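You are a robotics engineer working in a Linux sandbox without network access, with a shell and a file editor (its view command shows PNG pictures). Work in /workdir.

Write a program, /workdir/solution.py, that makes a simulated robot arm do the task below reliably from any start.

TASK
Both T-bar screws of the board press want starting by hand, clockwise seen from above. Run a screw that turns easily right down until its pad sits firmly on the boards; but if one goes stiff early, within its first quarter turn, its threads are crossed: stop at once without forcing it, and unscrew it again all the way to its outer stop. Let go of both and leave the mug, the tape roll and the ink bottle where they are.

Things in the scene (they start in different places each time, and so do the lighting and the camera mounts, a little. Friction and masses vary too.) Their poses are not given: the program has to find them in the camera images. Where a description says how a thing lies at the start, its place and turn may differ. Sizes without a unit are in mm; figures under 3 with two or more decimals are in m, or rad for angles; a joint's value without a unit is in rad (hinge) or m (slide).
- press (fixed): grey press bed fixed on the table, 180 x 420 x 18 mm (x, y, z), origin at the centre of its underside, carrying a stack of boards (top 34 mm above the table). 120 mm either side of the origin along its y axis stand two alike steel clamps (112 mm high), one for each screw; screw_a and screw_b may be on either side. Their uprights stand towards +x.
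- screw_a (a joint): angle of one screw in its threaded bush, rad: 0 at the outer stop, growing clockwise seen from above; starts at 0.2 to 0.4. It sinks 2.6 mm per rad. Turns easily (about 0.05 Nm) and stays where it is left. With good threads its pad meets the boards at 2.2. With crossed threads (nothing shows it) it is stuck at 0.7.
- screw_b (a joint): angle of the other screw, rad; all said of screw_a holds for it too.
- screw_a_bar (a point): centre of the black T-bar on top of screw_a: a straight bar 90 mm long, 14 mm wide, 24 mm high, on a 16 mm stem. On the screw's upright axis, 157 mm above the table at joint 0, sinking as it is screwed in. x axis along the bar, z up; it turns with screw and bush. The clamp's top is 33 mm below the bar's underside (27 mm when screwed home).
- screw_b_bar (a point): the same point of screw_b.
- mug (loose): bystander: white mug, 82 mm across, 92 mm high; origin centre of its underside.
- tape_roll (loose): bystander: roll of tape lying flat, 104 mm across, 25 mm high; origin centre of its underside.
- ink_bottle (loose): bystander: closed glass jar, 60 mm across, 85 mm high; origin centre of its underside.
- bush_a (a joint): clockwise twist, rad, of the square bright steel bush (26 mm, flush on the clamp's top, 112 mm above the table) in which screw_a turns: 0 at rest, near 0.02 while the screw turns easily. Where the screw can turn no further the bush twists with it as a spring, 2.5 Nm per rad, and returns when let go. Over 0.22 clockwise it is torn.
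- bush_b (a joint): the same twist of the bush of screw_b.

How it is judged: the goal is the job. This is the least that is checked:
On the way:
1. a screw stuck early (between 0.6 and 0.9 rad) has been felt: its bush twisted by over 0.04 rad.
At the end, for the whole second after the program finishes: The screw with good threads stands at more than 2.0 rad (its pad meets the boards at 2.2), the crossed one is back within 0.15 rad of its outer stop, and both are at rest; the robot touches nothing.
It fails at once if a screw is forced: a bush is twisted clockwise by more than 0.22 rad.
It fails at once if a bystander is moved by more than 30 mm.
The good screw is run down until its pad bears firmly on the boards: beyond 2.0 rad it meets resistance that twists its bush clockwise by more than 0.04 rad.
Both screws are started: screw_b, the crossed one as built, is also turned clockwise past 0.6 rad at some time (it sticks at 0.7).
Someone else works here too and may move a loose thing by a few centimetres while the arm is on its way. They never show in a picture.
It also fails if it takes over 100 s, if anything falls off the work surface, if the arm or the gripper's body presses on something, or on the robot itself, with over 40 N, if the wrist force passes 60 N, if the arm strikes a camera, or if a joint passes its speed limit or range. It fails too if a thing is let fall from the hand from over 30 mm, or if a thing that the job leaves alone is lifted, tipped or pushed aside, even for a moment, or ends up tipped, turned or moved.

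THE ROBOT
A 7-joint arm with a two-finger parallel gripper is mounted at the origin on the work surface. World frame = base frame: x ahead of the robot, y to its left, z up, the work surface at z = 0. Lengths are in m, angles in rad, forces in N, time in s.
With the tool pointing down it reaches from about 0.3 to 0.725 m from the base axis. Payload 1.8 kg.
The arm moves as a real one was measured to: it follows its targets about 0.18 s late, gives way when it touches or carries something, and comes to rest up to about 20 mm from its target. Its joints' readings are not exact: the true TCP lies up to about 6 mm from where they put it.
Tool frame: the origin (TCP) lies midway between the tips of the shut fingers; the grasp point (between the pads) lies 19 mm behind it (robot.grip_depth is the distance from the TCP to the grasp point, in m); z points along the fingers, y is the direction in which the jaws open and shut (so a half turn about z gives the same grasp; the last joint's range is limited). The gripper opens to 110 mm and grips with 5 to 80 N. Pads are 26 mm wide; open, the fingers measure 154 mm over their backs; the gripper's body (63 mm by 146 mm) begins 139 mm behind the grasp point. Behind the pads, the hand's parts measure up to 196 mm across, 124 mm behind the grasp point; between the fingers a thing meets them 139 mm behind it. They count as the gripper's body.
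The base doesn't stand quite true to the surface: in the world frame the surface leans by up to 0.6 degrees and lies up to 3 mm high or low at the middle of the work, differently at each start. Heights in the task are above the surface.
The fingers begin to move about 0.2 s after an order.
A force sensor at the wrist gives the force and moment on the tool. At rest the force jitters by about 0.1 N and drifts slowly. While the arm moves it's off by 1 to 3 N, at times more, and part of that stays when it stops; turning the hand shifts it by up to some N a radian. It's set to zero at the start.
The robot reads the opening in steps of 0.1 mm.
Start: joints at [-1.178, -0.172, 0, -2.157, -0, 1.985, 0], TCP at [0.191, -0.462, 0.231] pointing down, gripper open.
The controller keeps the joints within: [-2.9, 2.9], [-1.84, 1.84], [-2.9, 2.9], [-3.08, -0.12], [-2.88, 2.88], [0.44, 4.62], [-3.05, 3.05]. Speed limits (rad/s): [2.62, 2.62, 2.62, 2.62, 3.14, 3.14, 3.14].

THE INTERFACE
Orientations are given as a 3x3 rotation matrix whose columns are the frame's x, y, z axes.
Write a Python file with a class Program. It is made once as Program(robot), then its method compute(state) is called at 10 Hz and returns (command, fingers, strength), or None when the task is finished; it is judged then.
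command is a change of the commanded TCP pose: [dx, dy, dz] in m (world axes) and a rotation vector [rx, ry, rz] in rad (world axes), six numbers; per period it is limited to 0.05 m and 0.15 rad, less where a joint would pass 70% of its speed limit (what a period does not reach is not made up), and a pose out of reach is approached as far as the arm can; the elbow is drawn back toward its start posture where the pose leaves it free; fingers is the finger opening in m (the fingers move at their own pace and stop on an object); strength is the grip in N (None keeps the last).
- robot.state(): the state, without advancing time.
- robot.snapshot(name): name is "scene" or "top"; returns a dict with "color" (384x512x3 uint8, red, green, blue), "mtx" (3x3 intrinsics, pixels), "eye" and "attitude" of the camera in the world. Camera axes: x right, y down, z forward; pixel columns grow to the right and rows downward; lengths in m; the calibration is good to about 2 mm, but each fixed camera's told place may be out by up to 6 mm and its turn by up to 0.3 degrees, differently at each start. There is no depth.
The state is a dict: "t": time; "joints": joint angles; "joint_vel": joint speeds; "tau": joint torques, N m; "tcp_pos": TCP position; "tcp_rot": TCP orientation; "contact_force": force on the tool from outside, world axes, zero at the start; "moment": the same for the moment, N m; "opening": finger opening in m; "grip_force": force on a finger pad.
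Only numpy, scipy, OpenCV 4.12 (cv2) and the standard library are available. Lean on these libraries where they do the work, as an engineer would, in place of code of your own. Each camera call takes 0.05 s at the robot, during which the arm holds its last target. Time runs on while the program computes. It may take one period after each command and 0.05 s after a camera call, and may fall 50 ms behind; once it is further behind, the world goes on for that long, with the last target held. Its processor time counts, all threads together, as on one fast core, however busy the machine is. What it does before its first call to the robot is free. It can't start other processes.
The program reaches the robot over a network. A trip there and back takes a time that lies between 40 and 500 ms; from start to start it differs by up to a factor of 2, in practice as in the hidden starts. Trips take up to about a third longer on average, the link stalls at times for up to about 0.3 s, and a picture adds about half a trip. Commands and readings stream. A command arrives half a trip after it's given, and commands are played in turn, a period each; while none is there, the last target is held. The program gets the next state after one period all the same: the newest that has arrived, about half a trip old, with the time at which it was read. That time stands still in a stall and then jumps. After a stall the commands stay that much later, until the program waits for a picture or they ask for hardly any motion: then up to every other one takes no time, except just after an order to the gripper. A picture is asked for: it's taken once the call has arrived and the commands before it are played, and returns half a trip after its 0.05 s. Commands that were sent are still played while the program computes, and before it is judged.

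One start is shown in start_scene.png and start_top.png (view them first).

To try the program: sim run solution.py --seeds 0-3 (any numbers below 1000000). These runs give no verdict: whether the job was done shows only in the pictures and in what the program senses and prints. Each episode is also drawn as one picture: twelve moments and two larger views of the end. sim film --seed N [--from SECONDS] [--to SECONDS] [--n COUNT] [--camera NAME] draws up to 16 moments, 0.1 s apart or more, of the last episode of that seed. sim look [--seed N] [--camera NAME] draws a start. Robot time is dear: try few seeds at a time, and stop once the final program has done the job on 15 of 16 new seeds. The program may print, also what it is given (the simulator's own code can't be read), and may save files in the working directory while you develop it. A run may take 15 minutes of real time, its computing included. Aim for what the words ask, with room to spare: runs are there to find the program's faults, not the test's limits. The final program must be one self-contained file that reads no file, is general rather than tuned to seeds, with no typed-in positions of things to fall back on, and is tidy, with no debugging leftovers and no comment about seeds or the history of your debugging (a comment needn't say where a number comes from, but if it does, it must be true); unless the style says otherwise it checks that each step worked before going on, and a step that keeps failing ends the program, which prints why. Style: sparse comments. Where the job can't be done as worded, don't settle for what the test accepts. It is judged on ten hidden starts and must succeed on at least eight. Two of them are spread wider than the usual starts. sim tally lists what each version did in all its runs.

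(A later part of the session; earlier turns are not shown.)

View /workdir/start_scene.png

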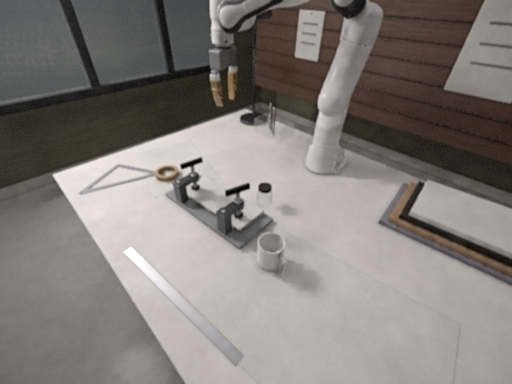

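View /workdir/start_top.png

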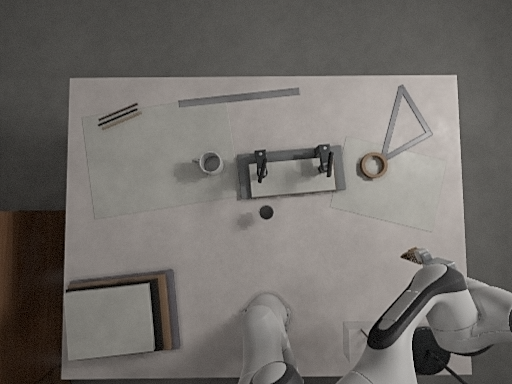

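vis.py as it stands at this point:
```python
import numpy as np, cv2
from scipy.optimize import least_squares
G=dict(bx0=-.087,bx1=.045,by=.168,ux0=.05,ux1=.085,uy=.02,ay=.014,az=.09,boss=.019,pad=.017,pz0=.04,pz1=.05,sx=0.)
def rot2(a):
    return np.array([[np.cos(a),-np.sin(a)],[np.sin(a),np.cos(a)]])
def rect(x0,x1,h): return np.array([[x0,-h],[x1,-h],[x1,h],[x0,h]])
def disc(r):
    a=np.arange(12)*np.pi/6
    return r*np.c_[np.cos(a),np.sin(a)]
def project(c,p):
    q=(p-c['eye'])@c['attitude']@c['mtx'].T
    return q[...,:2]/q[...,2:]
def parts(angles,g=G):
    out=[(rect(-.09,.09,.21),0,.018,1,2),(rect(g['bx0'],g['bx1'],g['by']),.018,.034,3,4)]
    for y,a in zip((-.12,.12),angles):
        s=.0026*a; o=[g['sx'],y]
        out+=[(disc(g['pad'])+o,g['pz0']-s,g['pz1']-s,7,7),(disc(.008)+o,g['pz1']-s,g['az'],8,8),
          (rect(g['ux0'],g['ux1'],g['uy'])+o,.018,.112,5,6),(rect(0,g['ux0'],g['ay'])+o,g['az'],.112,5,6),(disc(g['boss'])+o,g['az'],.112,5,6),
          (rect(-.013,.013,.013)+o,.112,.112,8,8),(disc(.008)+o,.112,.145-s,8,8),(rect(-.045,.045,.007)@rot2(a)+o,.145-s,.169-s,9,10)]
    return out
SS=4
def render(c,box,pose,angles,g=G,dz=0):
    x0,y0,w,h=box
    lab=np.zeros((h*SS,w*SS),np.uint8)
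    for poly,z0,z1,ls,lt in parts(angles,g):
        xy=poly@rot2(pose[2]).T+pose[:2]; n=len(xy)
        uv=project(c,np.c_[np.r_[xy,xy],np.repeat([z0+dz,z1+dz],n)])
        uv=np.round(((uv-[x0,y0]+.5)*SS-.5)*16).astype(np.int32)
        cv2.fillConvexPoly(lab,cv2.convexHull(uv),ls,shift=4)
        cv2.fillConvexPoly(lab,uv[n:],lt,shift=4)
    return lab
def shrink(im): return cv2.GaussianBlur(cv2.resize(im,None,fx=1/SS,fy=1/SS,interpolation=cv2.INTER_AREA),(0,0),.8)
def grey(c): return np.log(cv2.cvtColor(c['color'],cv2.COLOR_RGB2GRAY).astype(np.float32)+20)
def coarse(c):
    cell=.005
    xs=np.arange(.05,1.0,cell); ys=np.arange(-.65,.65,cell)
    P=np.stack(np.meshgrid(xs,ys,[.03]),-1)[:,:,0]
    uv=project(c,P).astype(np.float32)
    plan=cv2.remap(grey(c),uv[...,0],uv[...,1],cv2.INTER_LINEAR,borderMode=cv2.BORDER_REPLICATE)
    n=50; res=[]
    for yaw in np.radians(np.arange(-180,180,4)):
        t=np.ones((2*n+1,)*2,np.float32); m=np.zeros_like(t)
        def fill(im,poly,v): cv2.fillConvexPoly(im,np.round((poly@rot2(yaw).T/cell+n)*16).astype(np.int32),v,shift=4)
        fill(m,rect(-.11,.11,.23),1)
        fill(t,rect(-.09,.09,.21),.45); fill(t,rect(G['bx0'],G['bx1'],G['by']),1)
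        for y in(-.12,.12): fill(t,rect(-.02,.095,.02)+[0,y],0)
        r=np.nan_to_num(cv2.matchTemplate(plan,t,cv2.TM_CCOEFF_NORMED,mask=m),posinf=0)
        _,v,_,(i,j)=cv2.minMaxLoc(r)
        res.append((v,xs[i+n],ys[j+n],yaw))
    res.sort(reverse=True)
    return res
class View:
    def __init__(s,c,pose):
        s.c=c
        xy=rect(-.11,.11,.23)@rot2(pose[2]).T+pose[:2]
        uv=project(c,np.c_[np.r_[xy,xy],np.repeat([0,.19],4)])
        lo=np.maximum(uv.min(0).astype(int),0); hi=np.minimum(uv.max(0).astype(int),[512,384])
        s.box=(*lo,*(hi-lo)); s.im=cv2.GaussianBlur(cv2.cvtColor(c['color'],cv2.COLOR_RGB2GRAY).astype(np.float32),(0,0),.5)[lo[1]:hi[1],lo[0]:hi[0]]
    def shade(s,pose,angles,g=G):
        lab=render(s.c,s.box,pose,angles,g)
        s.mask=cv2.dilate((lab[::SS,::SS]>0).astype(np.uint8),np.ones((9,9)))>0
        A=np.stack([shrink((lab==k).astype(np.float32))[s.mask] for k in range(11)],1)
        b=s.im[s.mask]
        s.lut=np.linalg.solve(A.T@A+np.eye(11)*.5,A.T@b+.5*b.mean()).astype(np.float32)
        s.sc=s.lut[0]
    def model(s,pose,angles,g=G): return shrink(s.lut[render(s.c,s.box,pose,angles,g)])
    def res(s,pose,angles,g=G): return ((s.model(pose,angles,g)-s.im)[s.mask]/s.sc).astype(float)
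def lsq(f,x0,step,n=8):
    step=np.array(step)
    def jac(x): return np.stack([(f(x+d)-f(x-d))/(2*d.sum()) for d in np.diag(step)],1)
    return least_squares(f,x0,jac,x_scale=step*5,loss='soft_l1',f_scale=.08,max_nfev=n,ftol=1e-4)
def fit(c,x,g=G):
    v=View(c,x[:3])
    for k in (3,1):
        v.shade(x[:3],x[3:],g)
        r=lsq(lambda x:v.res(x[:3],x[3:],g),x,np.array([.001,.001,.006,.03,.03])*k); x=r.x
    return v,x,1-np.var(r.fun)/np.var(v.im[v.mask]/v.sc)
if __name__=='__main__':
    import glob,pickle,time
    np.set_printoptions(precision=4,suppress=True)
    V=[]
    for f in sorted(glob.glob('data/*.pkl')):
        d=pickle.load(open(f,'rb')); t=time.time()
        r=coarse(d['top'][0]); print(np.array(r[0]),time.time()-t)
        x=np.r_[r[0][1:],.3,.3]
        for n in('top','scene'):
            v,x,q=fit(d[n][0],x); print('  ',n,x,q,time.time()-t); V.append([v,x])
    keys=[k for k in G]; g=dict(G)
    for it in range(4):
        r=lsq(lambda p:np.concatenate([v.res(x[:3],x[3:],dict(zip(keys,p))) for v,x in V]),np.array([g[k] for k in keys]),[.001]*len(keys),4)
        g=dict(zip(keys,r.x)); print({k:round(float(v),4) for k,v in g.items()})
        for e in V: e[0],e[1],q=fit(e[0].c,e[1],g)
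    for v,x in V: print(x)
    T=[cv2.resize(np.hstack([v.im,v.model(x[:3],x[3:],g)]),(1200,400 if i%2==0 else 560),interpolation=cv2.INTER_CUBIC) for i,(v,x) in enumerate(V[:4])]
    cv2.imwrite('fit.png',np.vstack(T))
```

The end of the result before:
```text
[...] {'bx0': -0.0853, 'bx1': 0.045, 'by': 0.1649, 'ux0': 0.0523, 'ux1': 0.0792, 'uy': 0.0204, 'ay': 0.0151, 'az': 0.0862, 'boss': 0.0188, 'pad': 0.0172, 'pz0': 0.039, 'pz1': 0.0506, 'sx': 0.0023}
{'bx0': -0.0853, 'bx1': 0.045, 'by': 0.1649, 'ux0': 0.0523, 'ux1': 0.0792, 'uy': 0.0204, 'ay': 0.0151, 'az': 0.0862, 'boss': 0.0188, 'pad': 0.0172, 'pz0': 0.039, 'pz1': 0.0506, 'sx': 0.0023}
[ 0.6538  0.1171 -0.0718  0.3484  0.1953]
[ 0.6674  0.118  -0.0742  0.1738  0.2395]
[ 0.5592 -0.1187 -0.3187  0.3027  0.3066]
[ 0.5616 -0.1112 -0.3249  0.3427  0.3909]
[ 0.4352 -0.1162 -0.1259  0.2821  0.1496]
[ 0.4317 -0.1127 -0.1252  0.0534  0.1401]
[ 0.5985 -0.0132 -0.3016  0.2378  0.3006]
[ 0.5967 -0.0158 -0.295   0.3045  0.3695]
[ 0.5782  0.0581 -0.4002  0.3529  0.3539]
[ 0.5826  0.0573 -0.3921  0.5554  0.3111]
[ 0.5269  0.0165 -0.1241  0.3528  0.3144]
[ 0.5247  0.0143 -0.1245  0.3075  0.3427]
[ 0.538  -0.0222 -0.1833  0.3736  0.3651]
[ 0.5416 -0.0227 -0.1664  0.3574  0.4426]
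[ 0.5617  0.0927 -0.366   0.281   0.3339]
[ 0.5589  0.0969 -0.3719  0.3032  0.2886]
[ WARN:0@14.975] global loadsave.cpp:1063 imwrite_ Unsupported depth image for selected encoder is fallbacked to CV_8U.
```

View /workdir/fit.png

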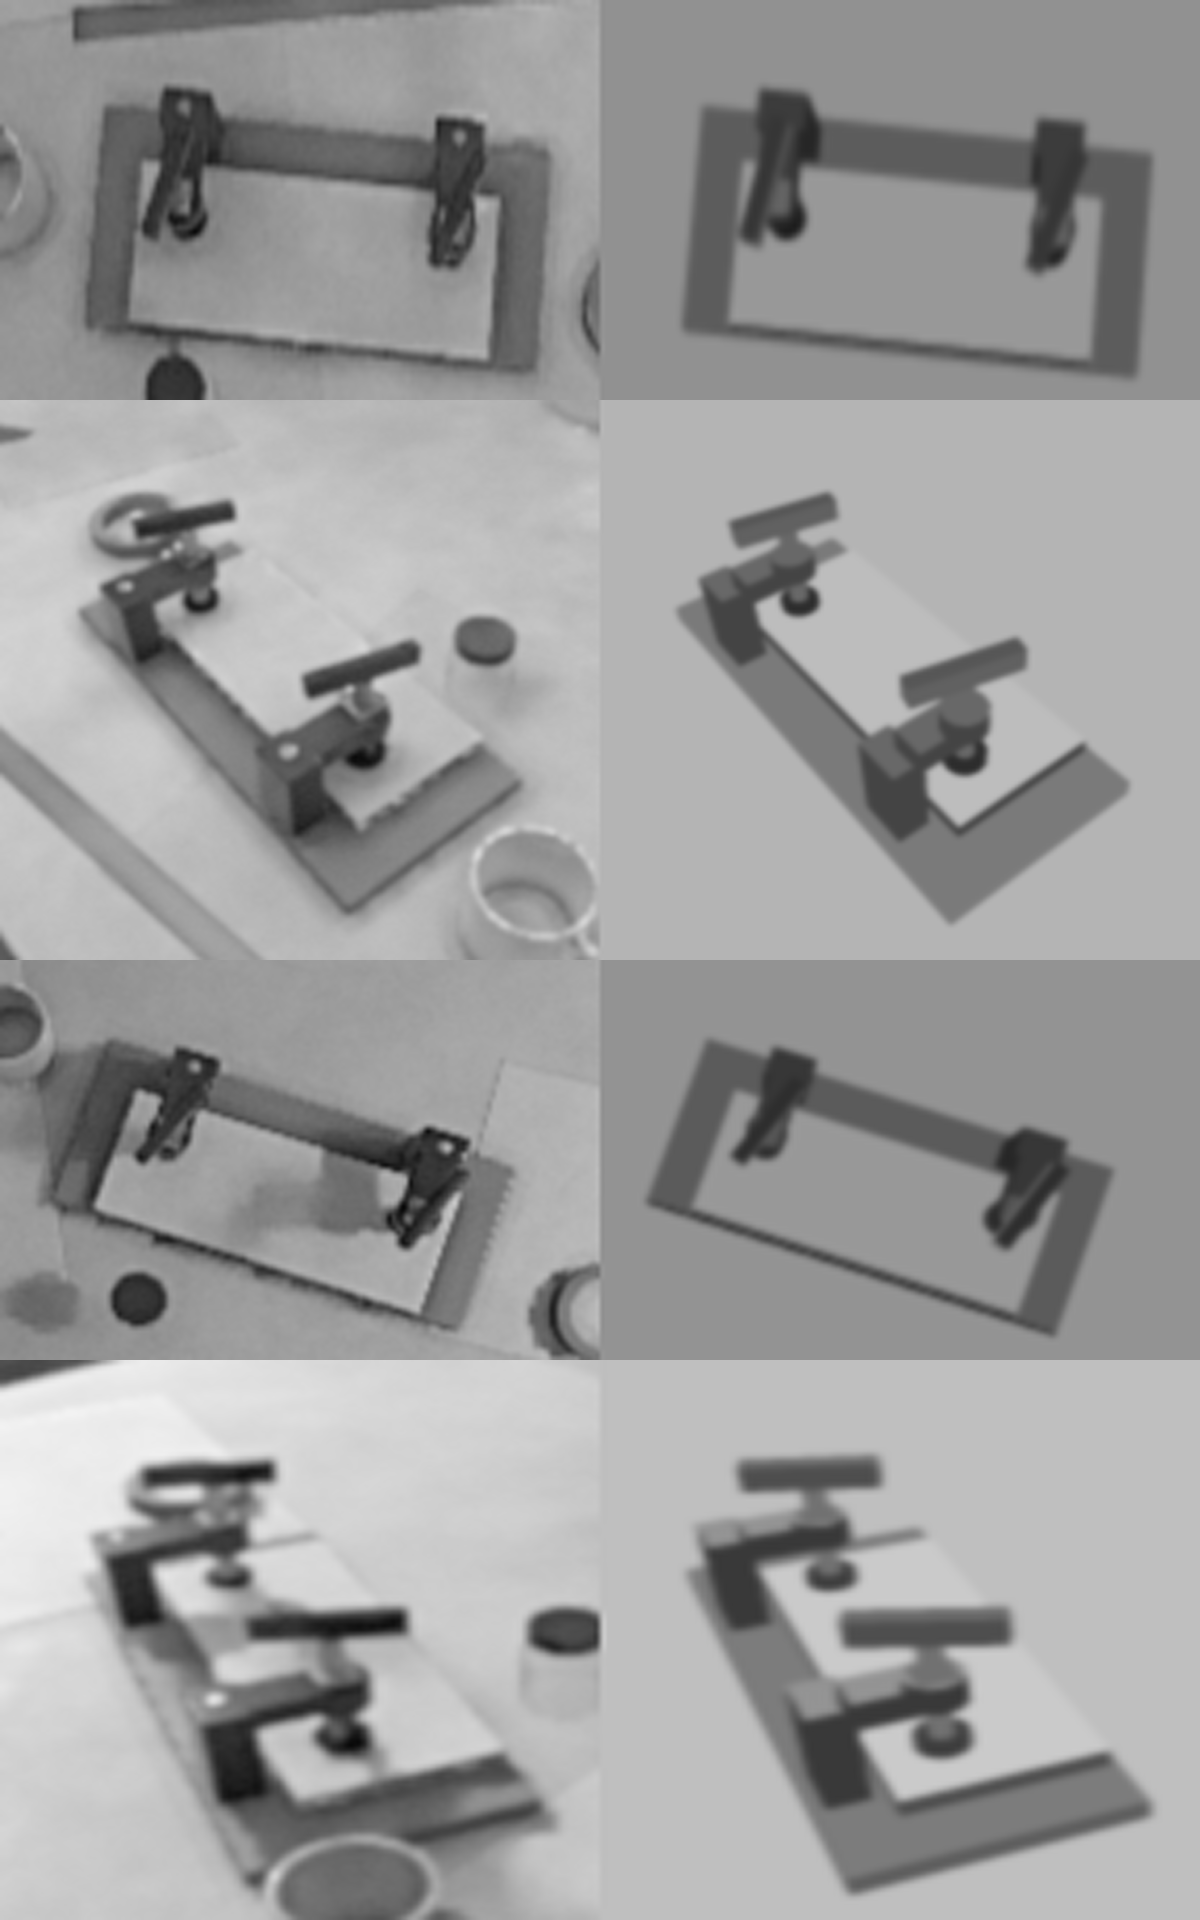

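```bash
cd /workdir; cat > vis2.py <<'E'
import vis,glob,pickle,time,sys
from vis import *
np.set_printoptions(precision=4,suppress=True)
G.update(bx0=-.085,by=.165,ux0=.05,ux1=.08,uy=.02,ay=.015,az=.088,pz0=.04,pz1=.052)
D=[pickle.load(open(f,'rb')) for f in sorted(glob.glob('data/*.pkl'))]
X=[np.r_[coarse(d['top'][0])[0][1:],.3,.3] for d in D]
oi=View.__init__
for gam,sig in((1,.8),(2.2,.8),(2.2,.55),(2.2,1.0)):
    def ini(s,c,p):
        oi(s,c,p); s.im=(s.im/255)**gam*255
    View.__init__=ini
    vis.shrink=lambda im: cv2.GaussianBlur(cv2.resize(im,None,fx=1/SS,fy=1/SS,interpolation=cv2.INTER_AREA),(0,0),sig)
    print(gam,sig); V=[]
    for d,x in zip(D,X):
        v,a,q=fit(d['top'][0],x); w,b,p=fit(d['scene'][0],a); print(a,b-a,b[3:],round(q,2),round(p,2)); V+=[(v,a),(w,b)]
    if (gam,sig)==(2.2,.8):
        T=[cv2.resize(np.hstack([(v.im/255)**(1/gam)*255,(v.model(x[:3],x[3:]).clip(0)/255)**(1/gam)*255]),(1200,400 if i%2==0 else 560),interpolation=cv2.INTER_CUBIC) for i,(v,x) in enumerate(V[2:6])]
        cv2.imwrite('fit.png',np.vstack(T).clip(0,255).astype(np.uint8))
E
OMP_NUM_THREADS=1 python3 vis2.py
```

View /workdir/fit.png

```text
1 0.8
[ 0.6546  0.1172 -0.0724  0.3435  0.1991] [ 0.0119 -0.0022  0.0009 -0.0484  0.0193] [0.295  0.2184] 0.87 0.78
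[ 0.5599 -0.119  -0.3195  0.2954  0.318 ] [ 0.0022  0.0068 -0.0061  0.022   0.0302] [0.3175 0.3481] 0.71 0.7
[ 0.4355 -0.1163 -0.1238  0.2901  0.1692] [-0.0023  0.0036  0.001  -0.2106 -0.0583] [0.0795 0.1109] 0.67 0.71
[ 0.599  -0.0134 -0.3012  0.2419  0.3098] [-0.0001 -0.0022  0.0085  0.0616  0.0527] [0.3035 0.3626] 0.7 0.71
[ 0.5788  0.0578 -0.4006  0.3583  0.3661] [ 0.0045 -0.0017  0.0095  0.1612 -0.0569] [0.5196 0.3093] 0.84 0.74
[ 0.5272  0.0168 -0.1239  0.3584  0.3221] [-0.001  -0.0023 -0.0029 -0.0575  0.0136] [0.3009 0.3358] 0.7 0.73
[ 0.5383 -0.0216 -0.184   0.3726  0.3608] [ 0.0042 -0.0019  0.0231 -0.0176  0.1118] [0.355  0.4726] 0.6 0.65
[ 0.5621  0.0927 -0.3683  0.2918  0.339 ] [-0.0023  0.0033 -0.0009 -0.0061 -0.0361] [0.2857 0.3029] 0.73 0.71
2.2 0.8
[ 0.6546  0.1173 -0.0717  0.354   0.2111] [ 0.0121 -0.0018  0.0002 -0.0814 -0.0162] [0.2727 0.1949] 0.85 0.77
[ 0.5599 -0.1192 -0.3202  0.3004  0.3226] [ 0.0024  0.0069 -0.0033  0.0065  0.0591] [0.3069 0.3817] 0.67 0.67
[ 0.4353 -0.1159 -0.1231  0.2776  0.151 ] [-0.002   0.0034 -0.002  -0.1995 -0.0421] [0.0781 0.1089] 0.63 0.68
[ 0.5993 -0.0132 -0.3016  0.263   0.3139] [-0.0006 -0.0024  0.0099  0.0169  0.0495] [0.2799 0.3634] 0.65 0.68
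[ 0.5791  0.0581 -0.4002  0.3739  0.4015] [ 0.0046 -0.0016  0.0098  0.1681 -0.0465] [0.5421 0.355 ] 0.81 0.67
[ 0.5272  0.0167 -0.1239  0.3996  0.3108] [-0.0016 -0.0029 -0.0015 -0.0872  0.0252] [0.3124 0.336 ] 0.65 0.7
[ 0.5383 -0.0215 -0.1852  0.425   0.37  ] [ 0.0036 -0.0021  0.0232 -0.1131  0.1031] [0.3119 0.4731] 0.55 0.61
[ 0.5627  0.0931 -0.3671  0.3231  0.3253] [-0.0024  0.0032 -0.0017 -0.0403 -0.0294] [0.2827 0.296 ] 0.68 0.68
2.2 0.55
[ 0.6544  0.1172 -0.0727  0.3664  0.2232] [ 0.0119 -0.002   0.0005 -0.0938 -0.05  ] [0.2726 0.1732] 0.85 0.76
[ 0.5599 -0.1195 -0.3187  0.2837  0.3392] [ 0.0024  0.007  -0.0039  0.0424  0.0409] [0.3261 0.3801] 0.66 0.66
[ 0.4353 -0.1169 -0.1231  0.2831  0.1986] [-0.0018  0.0043  0.0001 -0.2414 -0.0589] [0.0417 0.1397] 0.63 0.67
[ 0.599  -0.0138 -0.3034  0.2716  0.3192] [-0.0002 -0.002   0.0117 -0.0132  0.0319] [0.2584 0.3511] 0.65 0.66
[ 0.5786  0.058  -0.3994  0.3727  0.3849] [ 0.005  -0.0015  0.0088  0.1886 -0.0674] [0.5614 0.3175] 0.8 0.65
[ 0.5271  0.0165 -0.124   0.3697  0.3317] [-0.0015 -0.0031 -0.0008 -0.0744  0.0101] [0.2953 0.3418] 0.65 0.69
[ 0.539  -0.0224 -0.1826  0.3806  0.3863] [ 0.003  -0.0017  0.0216 -0.0209  0.0734] [0.3597 0.4597] 0.53 0.6
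[ 0.5625  0.0924 -0.3675  0.3039  0.3208] [-0.002   0.0037 -0.0021 -0.0043 -0.0352] [0.2995 0.2856] 0.67 0.67
2.2 1.0
[ 0.6547  0.1174 -0.0706  0.3447  0.204 ] [ 0.0119 -0.002  -0.0013 -0.0616  0.0031] [0.283  0.2072] 0.85 0.78
[ 0.56   -0.1186 -0.3184  0.2672  0.2914] [ 0.0021  0.0065 -0.0065  0.0832  0.0721] [0.3504 0.3635] 0.66 0.68
[ 0.4354 -0.1155 -0.1231  0.2761  0.1408] [-0.0024  0.003   0.0022 -0.1159  0.011 ] [0.1603 0.1519] 0.62 0.68
[ 0.599  -0.0128 -0.303   0.2431  0.2997] [-0.0006 -0.0027  0.0083  0.0542  0.0719] [0.2972 0.3716] 0.66 0.69
[ 0.579   0.0582 -0.4     0.3689  0.3944] [ 0.0048 -0.0017  0.009   0.1812 -0.0229] [0.5501 0.3715] 0.81 0.68
[ 0.5267  0.0176 -0.1238  0.3875  0.3013] [-0.0012 -0.0037 -0.0014 -0.0724  0.0467] [0.3151 0.348 ] 0.64 0.71
[ 0.538  -0.0214 -0.1832  0.4261  0.384 ] [ 0.0039 -0.0022  0.0213 -0.1011  0.0883] [0.3249 0.4723] 0.56 0.61
[ 0.5626  0.0936 -0.3661  0.3586  0.3258] [-0.0025  0.0031 -0.0041 -0.0651 -0.0233] [0.2934 0.3025] 0.68 0.69
```

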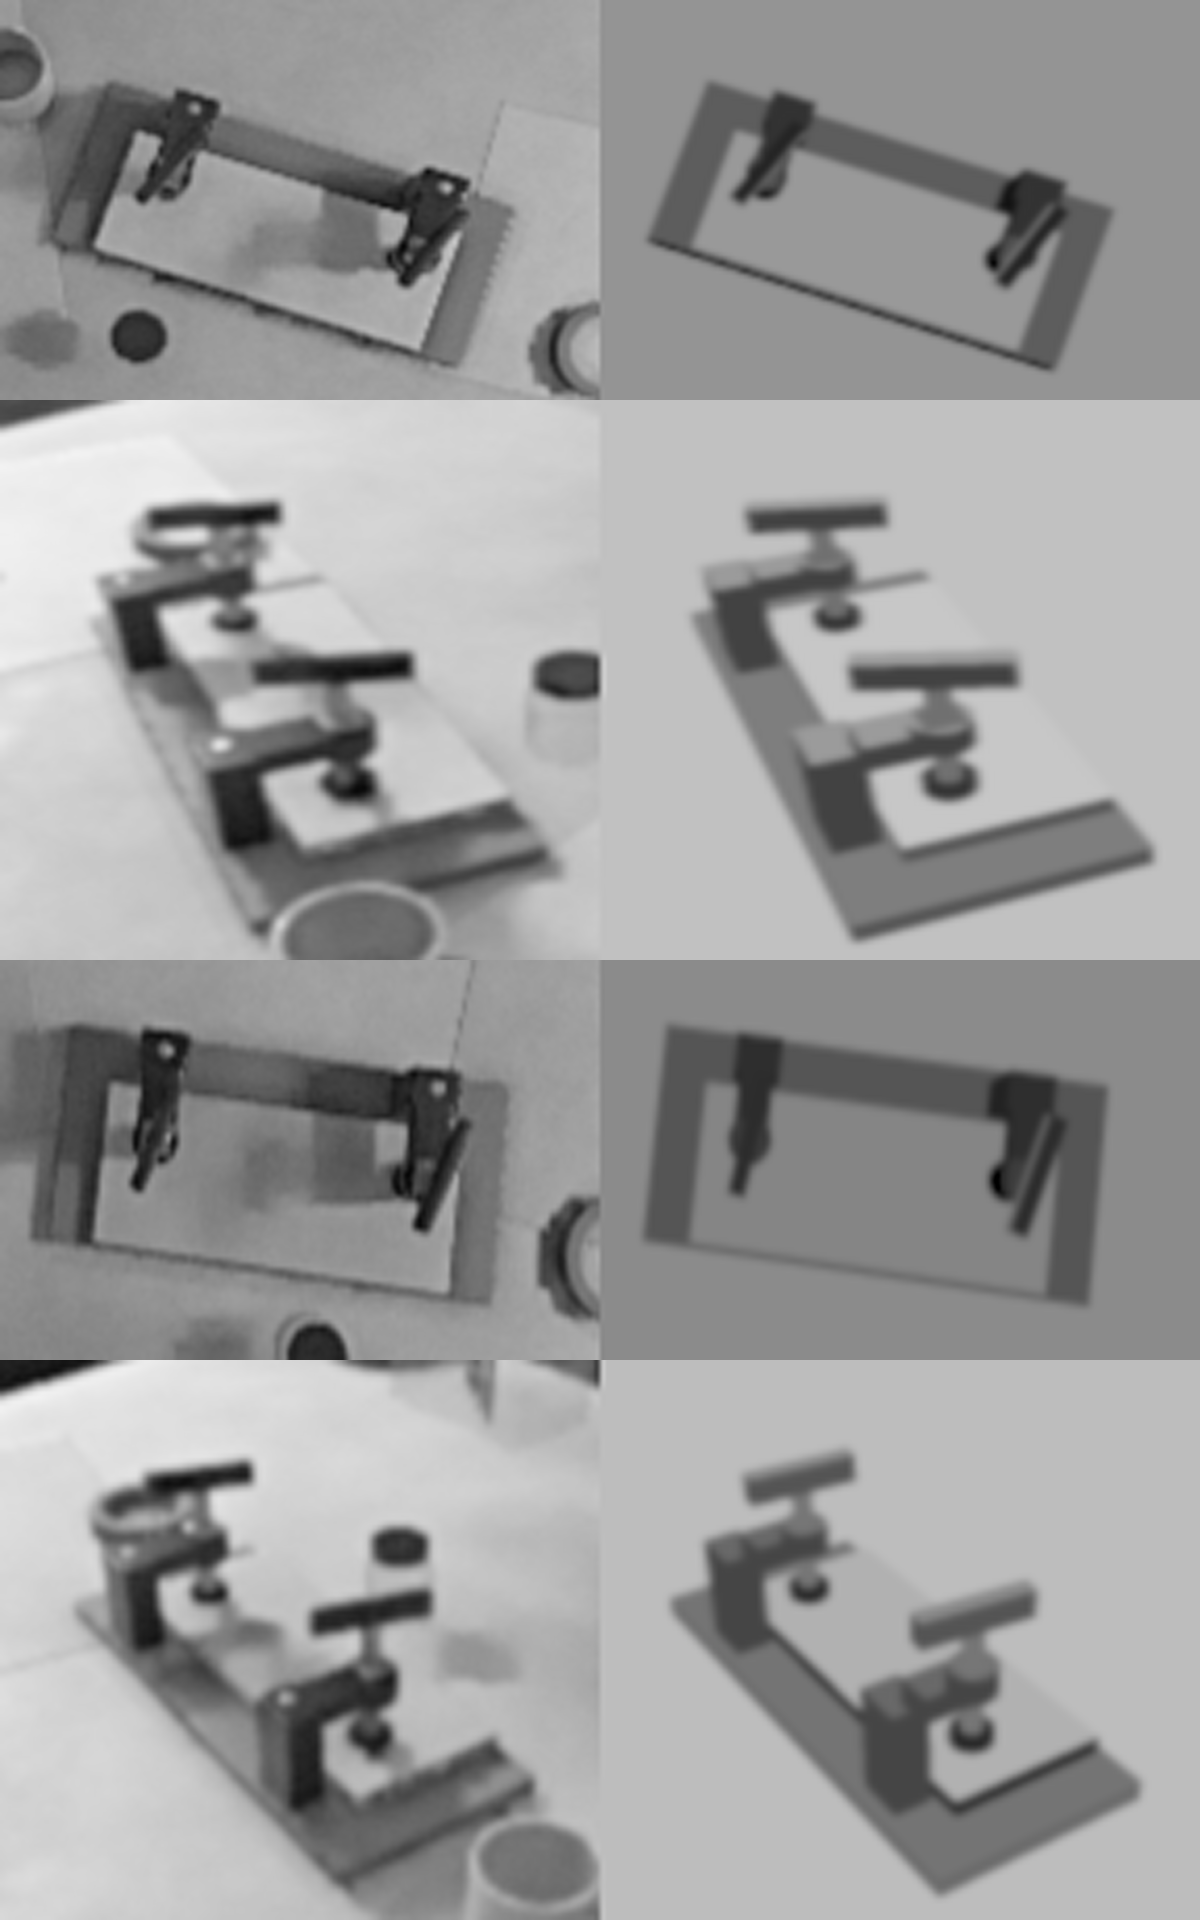

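```bash
cd /workdir; python3 - <<'E'
s=open('vis.py').read()
s=s.replace("rect(-.045,.045,.007)@rot2(a)+o,.145-s,.169-s","rect(-g['L'],g['L'],g['W'])@rot2(a)+o,g['z0']-s,g['z1']-s").replace("sx=0.)","sx=0.,L=.045,W=.007,z0=.145,z1=.169,uz=.112)")
s=s.replace(",.112,5,6)",",g['uz'],5,6)")
s=s.replace("def shrink(im): return cv2.GaussianBlur(cv2.resize(im,None,fx=1/SS,fy=1/SS,interpolation=cv2.INTER_AREA),(0,0),.8)",
"def hp(im): return im-.9*cv2.GaussianBlur(im,(0,0),2.)\ndef shrink(im): return hp(cv2.GaussianBlur(cv2.resize(im,None,fx=1/SS,fy=1/SS,interpolation=cv2.INTER_AREA),(0,0),.8))")
s=s.replace("s.im=cv2.GaussianBlur(cv2.cvtColor(c['color'],cv2.COLOR_RGB2GRAY).astype(np.float32),(0,0),.5)[","s.im=hp(cv2.GaussianBlur(cv2.cvtColor(c['color'],cv2.COLOR_RGB2GRAY).astype(np.float32),(0,0),.6))[")
s=s.replace("np.eye(11)*.5,A.T@b+.5*b.mean())","np.eye(11)*.01,A.T@b+.01*b.mean()*10)").replace("f_scale=.08","f_scale=.04")
s=s.replace("cv2.imwrite('fit.png',np.vstack(T))","cv2.imwrite('fit.png',(np.vstack(T)*2+100).clip(0,255).astype(np.uint8))").replace("V[:4]","V[2:6]")
s=s.replace("for v,x in V: print(x)","for (v,x),(w,y) in zip(V[::2],V[1::2]): print(x,y[:3]-x[:3],y[3:])")
open('vis3.py','w').write(s)
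E
OMP_NUM_THREADS=1 python3 vis3.py | tail -12
```

View /workdir/fit.png

```text
{'bx0': -0.0866, 'bx1': 0.0448, 'by': 0.1654, 'ux0': 0.0554, 'ux1': 0.0856, 'uy': 0.0195, 'ay': 0.0154, 'az': 0.0858, 'boss': 0.0195, 'pad': 0.0166, 'pz0': 0.0389, 'pz1': 0.0485, 'sx': -0.0002, 'L': 0.0456, 'W': 0.0059, 'z0': 0.1496, 'z1': 0.1685, 'uz': 0.1082}
{'bx0': -0.0863, 'bx1': 0.0445, 'by': 0.1649, 'ux0': 0.0553, 'ux1': 0.0838, 'uy': 0.0198, 'ay': 0.0155, 'az': 0.0858, 'boss': 0.0197, 'pad': 0.0165, 'pz0': 0.0393, 'pz1': 0.0479, 'sx': 0.0002, 'L': 0.0438, 'W': 0.0052, 'z0': 0.1503, 'z1': 0.1684, 'uz': 0.1062}
{'bx0': -0.086, 'bx1': 0.0443, 'by': 0.1648, 'ux0': 0.0552, 'ux1': 0.0829, 'uy': 0.0203, 'ay': 0.0158, 'az': 0.086, 'boss': 0.02, 'pad': 0.0164, 'pz0': 0.0395, 'pz1': 0.0482, 'sx': 0.0004, 'L': 0.0429, 'W': 0.005, 'z0': 0.1501, 'z1': 0.1684, 'uz': 0.1055}
{'bx0': -0.086, 'bx1': 0.0443, 'by': 0.1648, 'ux0': 0.0552, 'ux1': 0.0829, 'uy': 0.0203, 'ay': 0.0158, 'az': 0.086, 'boss': 0.02, 'pad': 0.0164, 'pz0': 0.0395, 'pz1': 0.0482, 'sx': 0.0004, 'L': 0.0429, 'W': 0.005, 'z0': 0.1501, 'z1': 0.1684, 'uz': 0.1055}
[ 0.6548  0.117  -0.0737  0.3971  0.2622] [ 0.0129 -0.0011  0.0002] [0.3885 0.2466]
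[ 0.5597 -0.1208 -0.3175  0.3088  0.3462] [ 0.0033  0.0075 -0.0009] [0.3467 0.3247]
[ 0.4356 -0.1192 -0.1254  0.3151  0.2381] [-0.0031  0.0043  0.0034] [0.4076 0.253 ]
[ 0.6002 -0.0148 -0.3003  0.1924  0.3599] [-0.003  -0.0049  0.0043] [0.2038 0.3277]
[ 0.5785  0.0574 -0.3976  0.3811  0.3602] [ 0.0028 -0.0033  0.0089] [0.423  0.3791]
[ 0.5274  0.0148 -0.1251  0.3746  0.3688] [-0.0036 -0.0056  0.0053] [0.303  0.3868]
[ 0.5398 -0.0247 -0.1797  0.3802  0.4113] [ 0.0028 -0.0025  0.004 ] [0.3217 0.3865]
[ 0.5628  0.091  -0.368   0.2679  0.2648] [-0.0032  0.0021 -0.0023] [0.293  0.2899]
```

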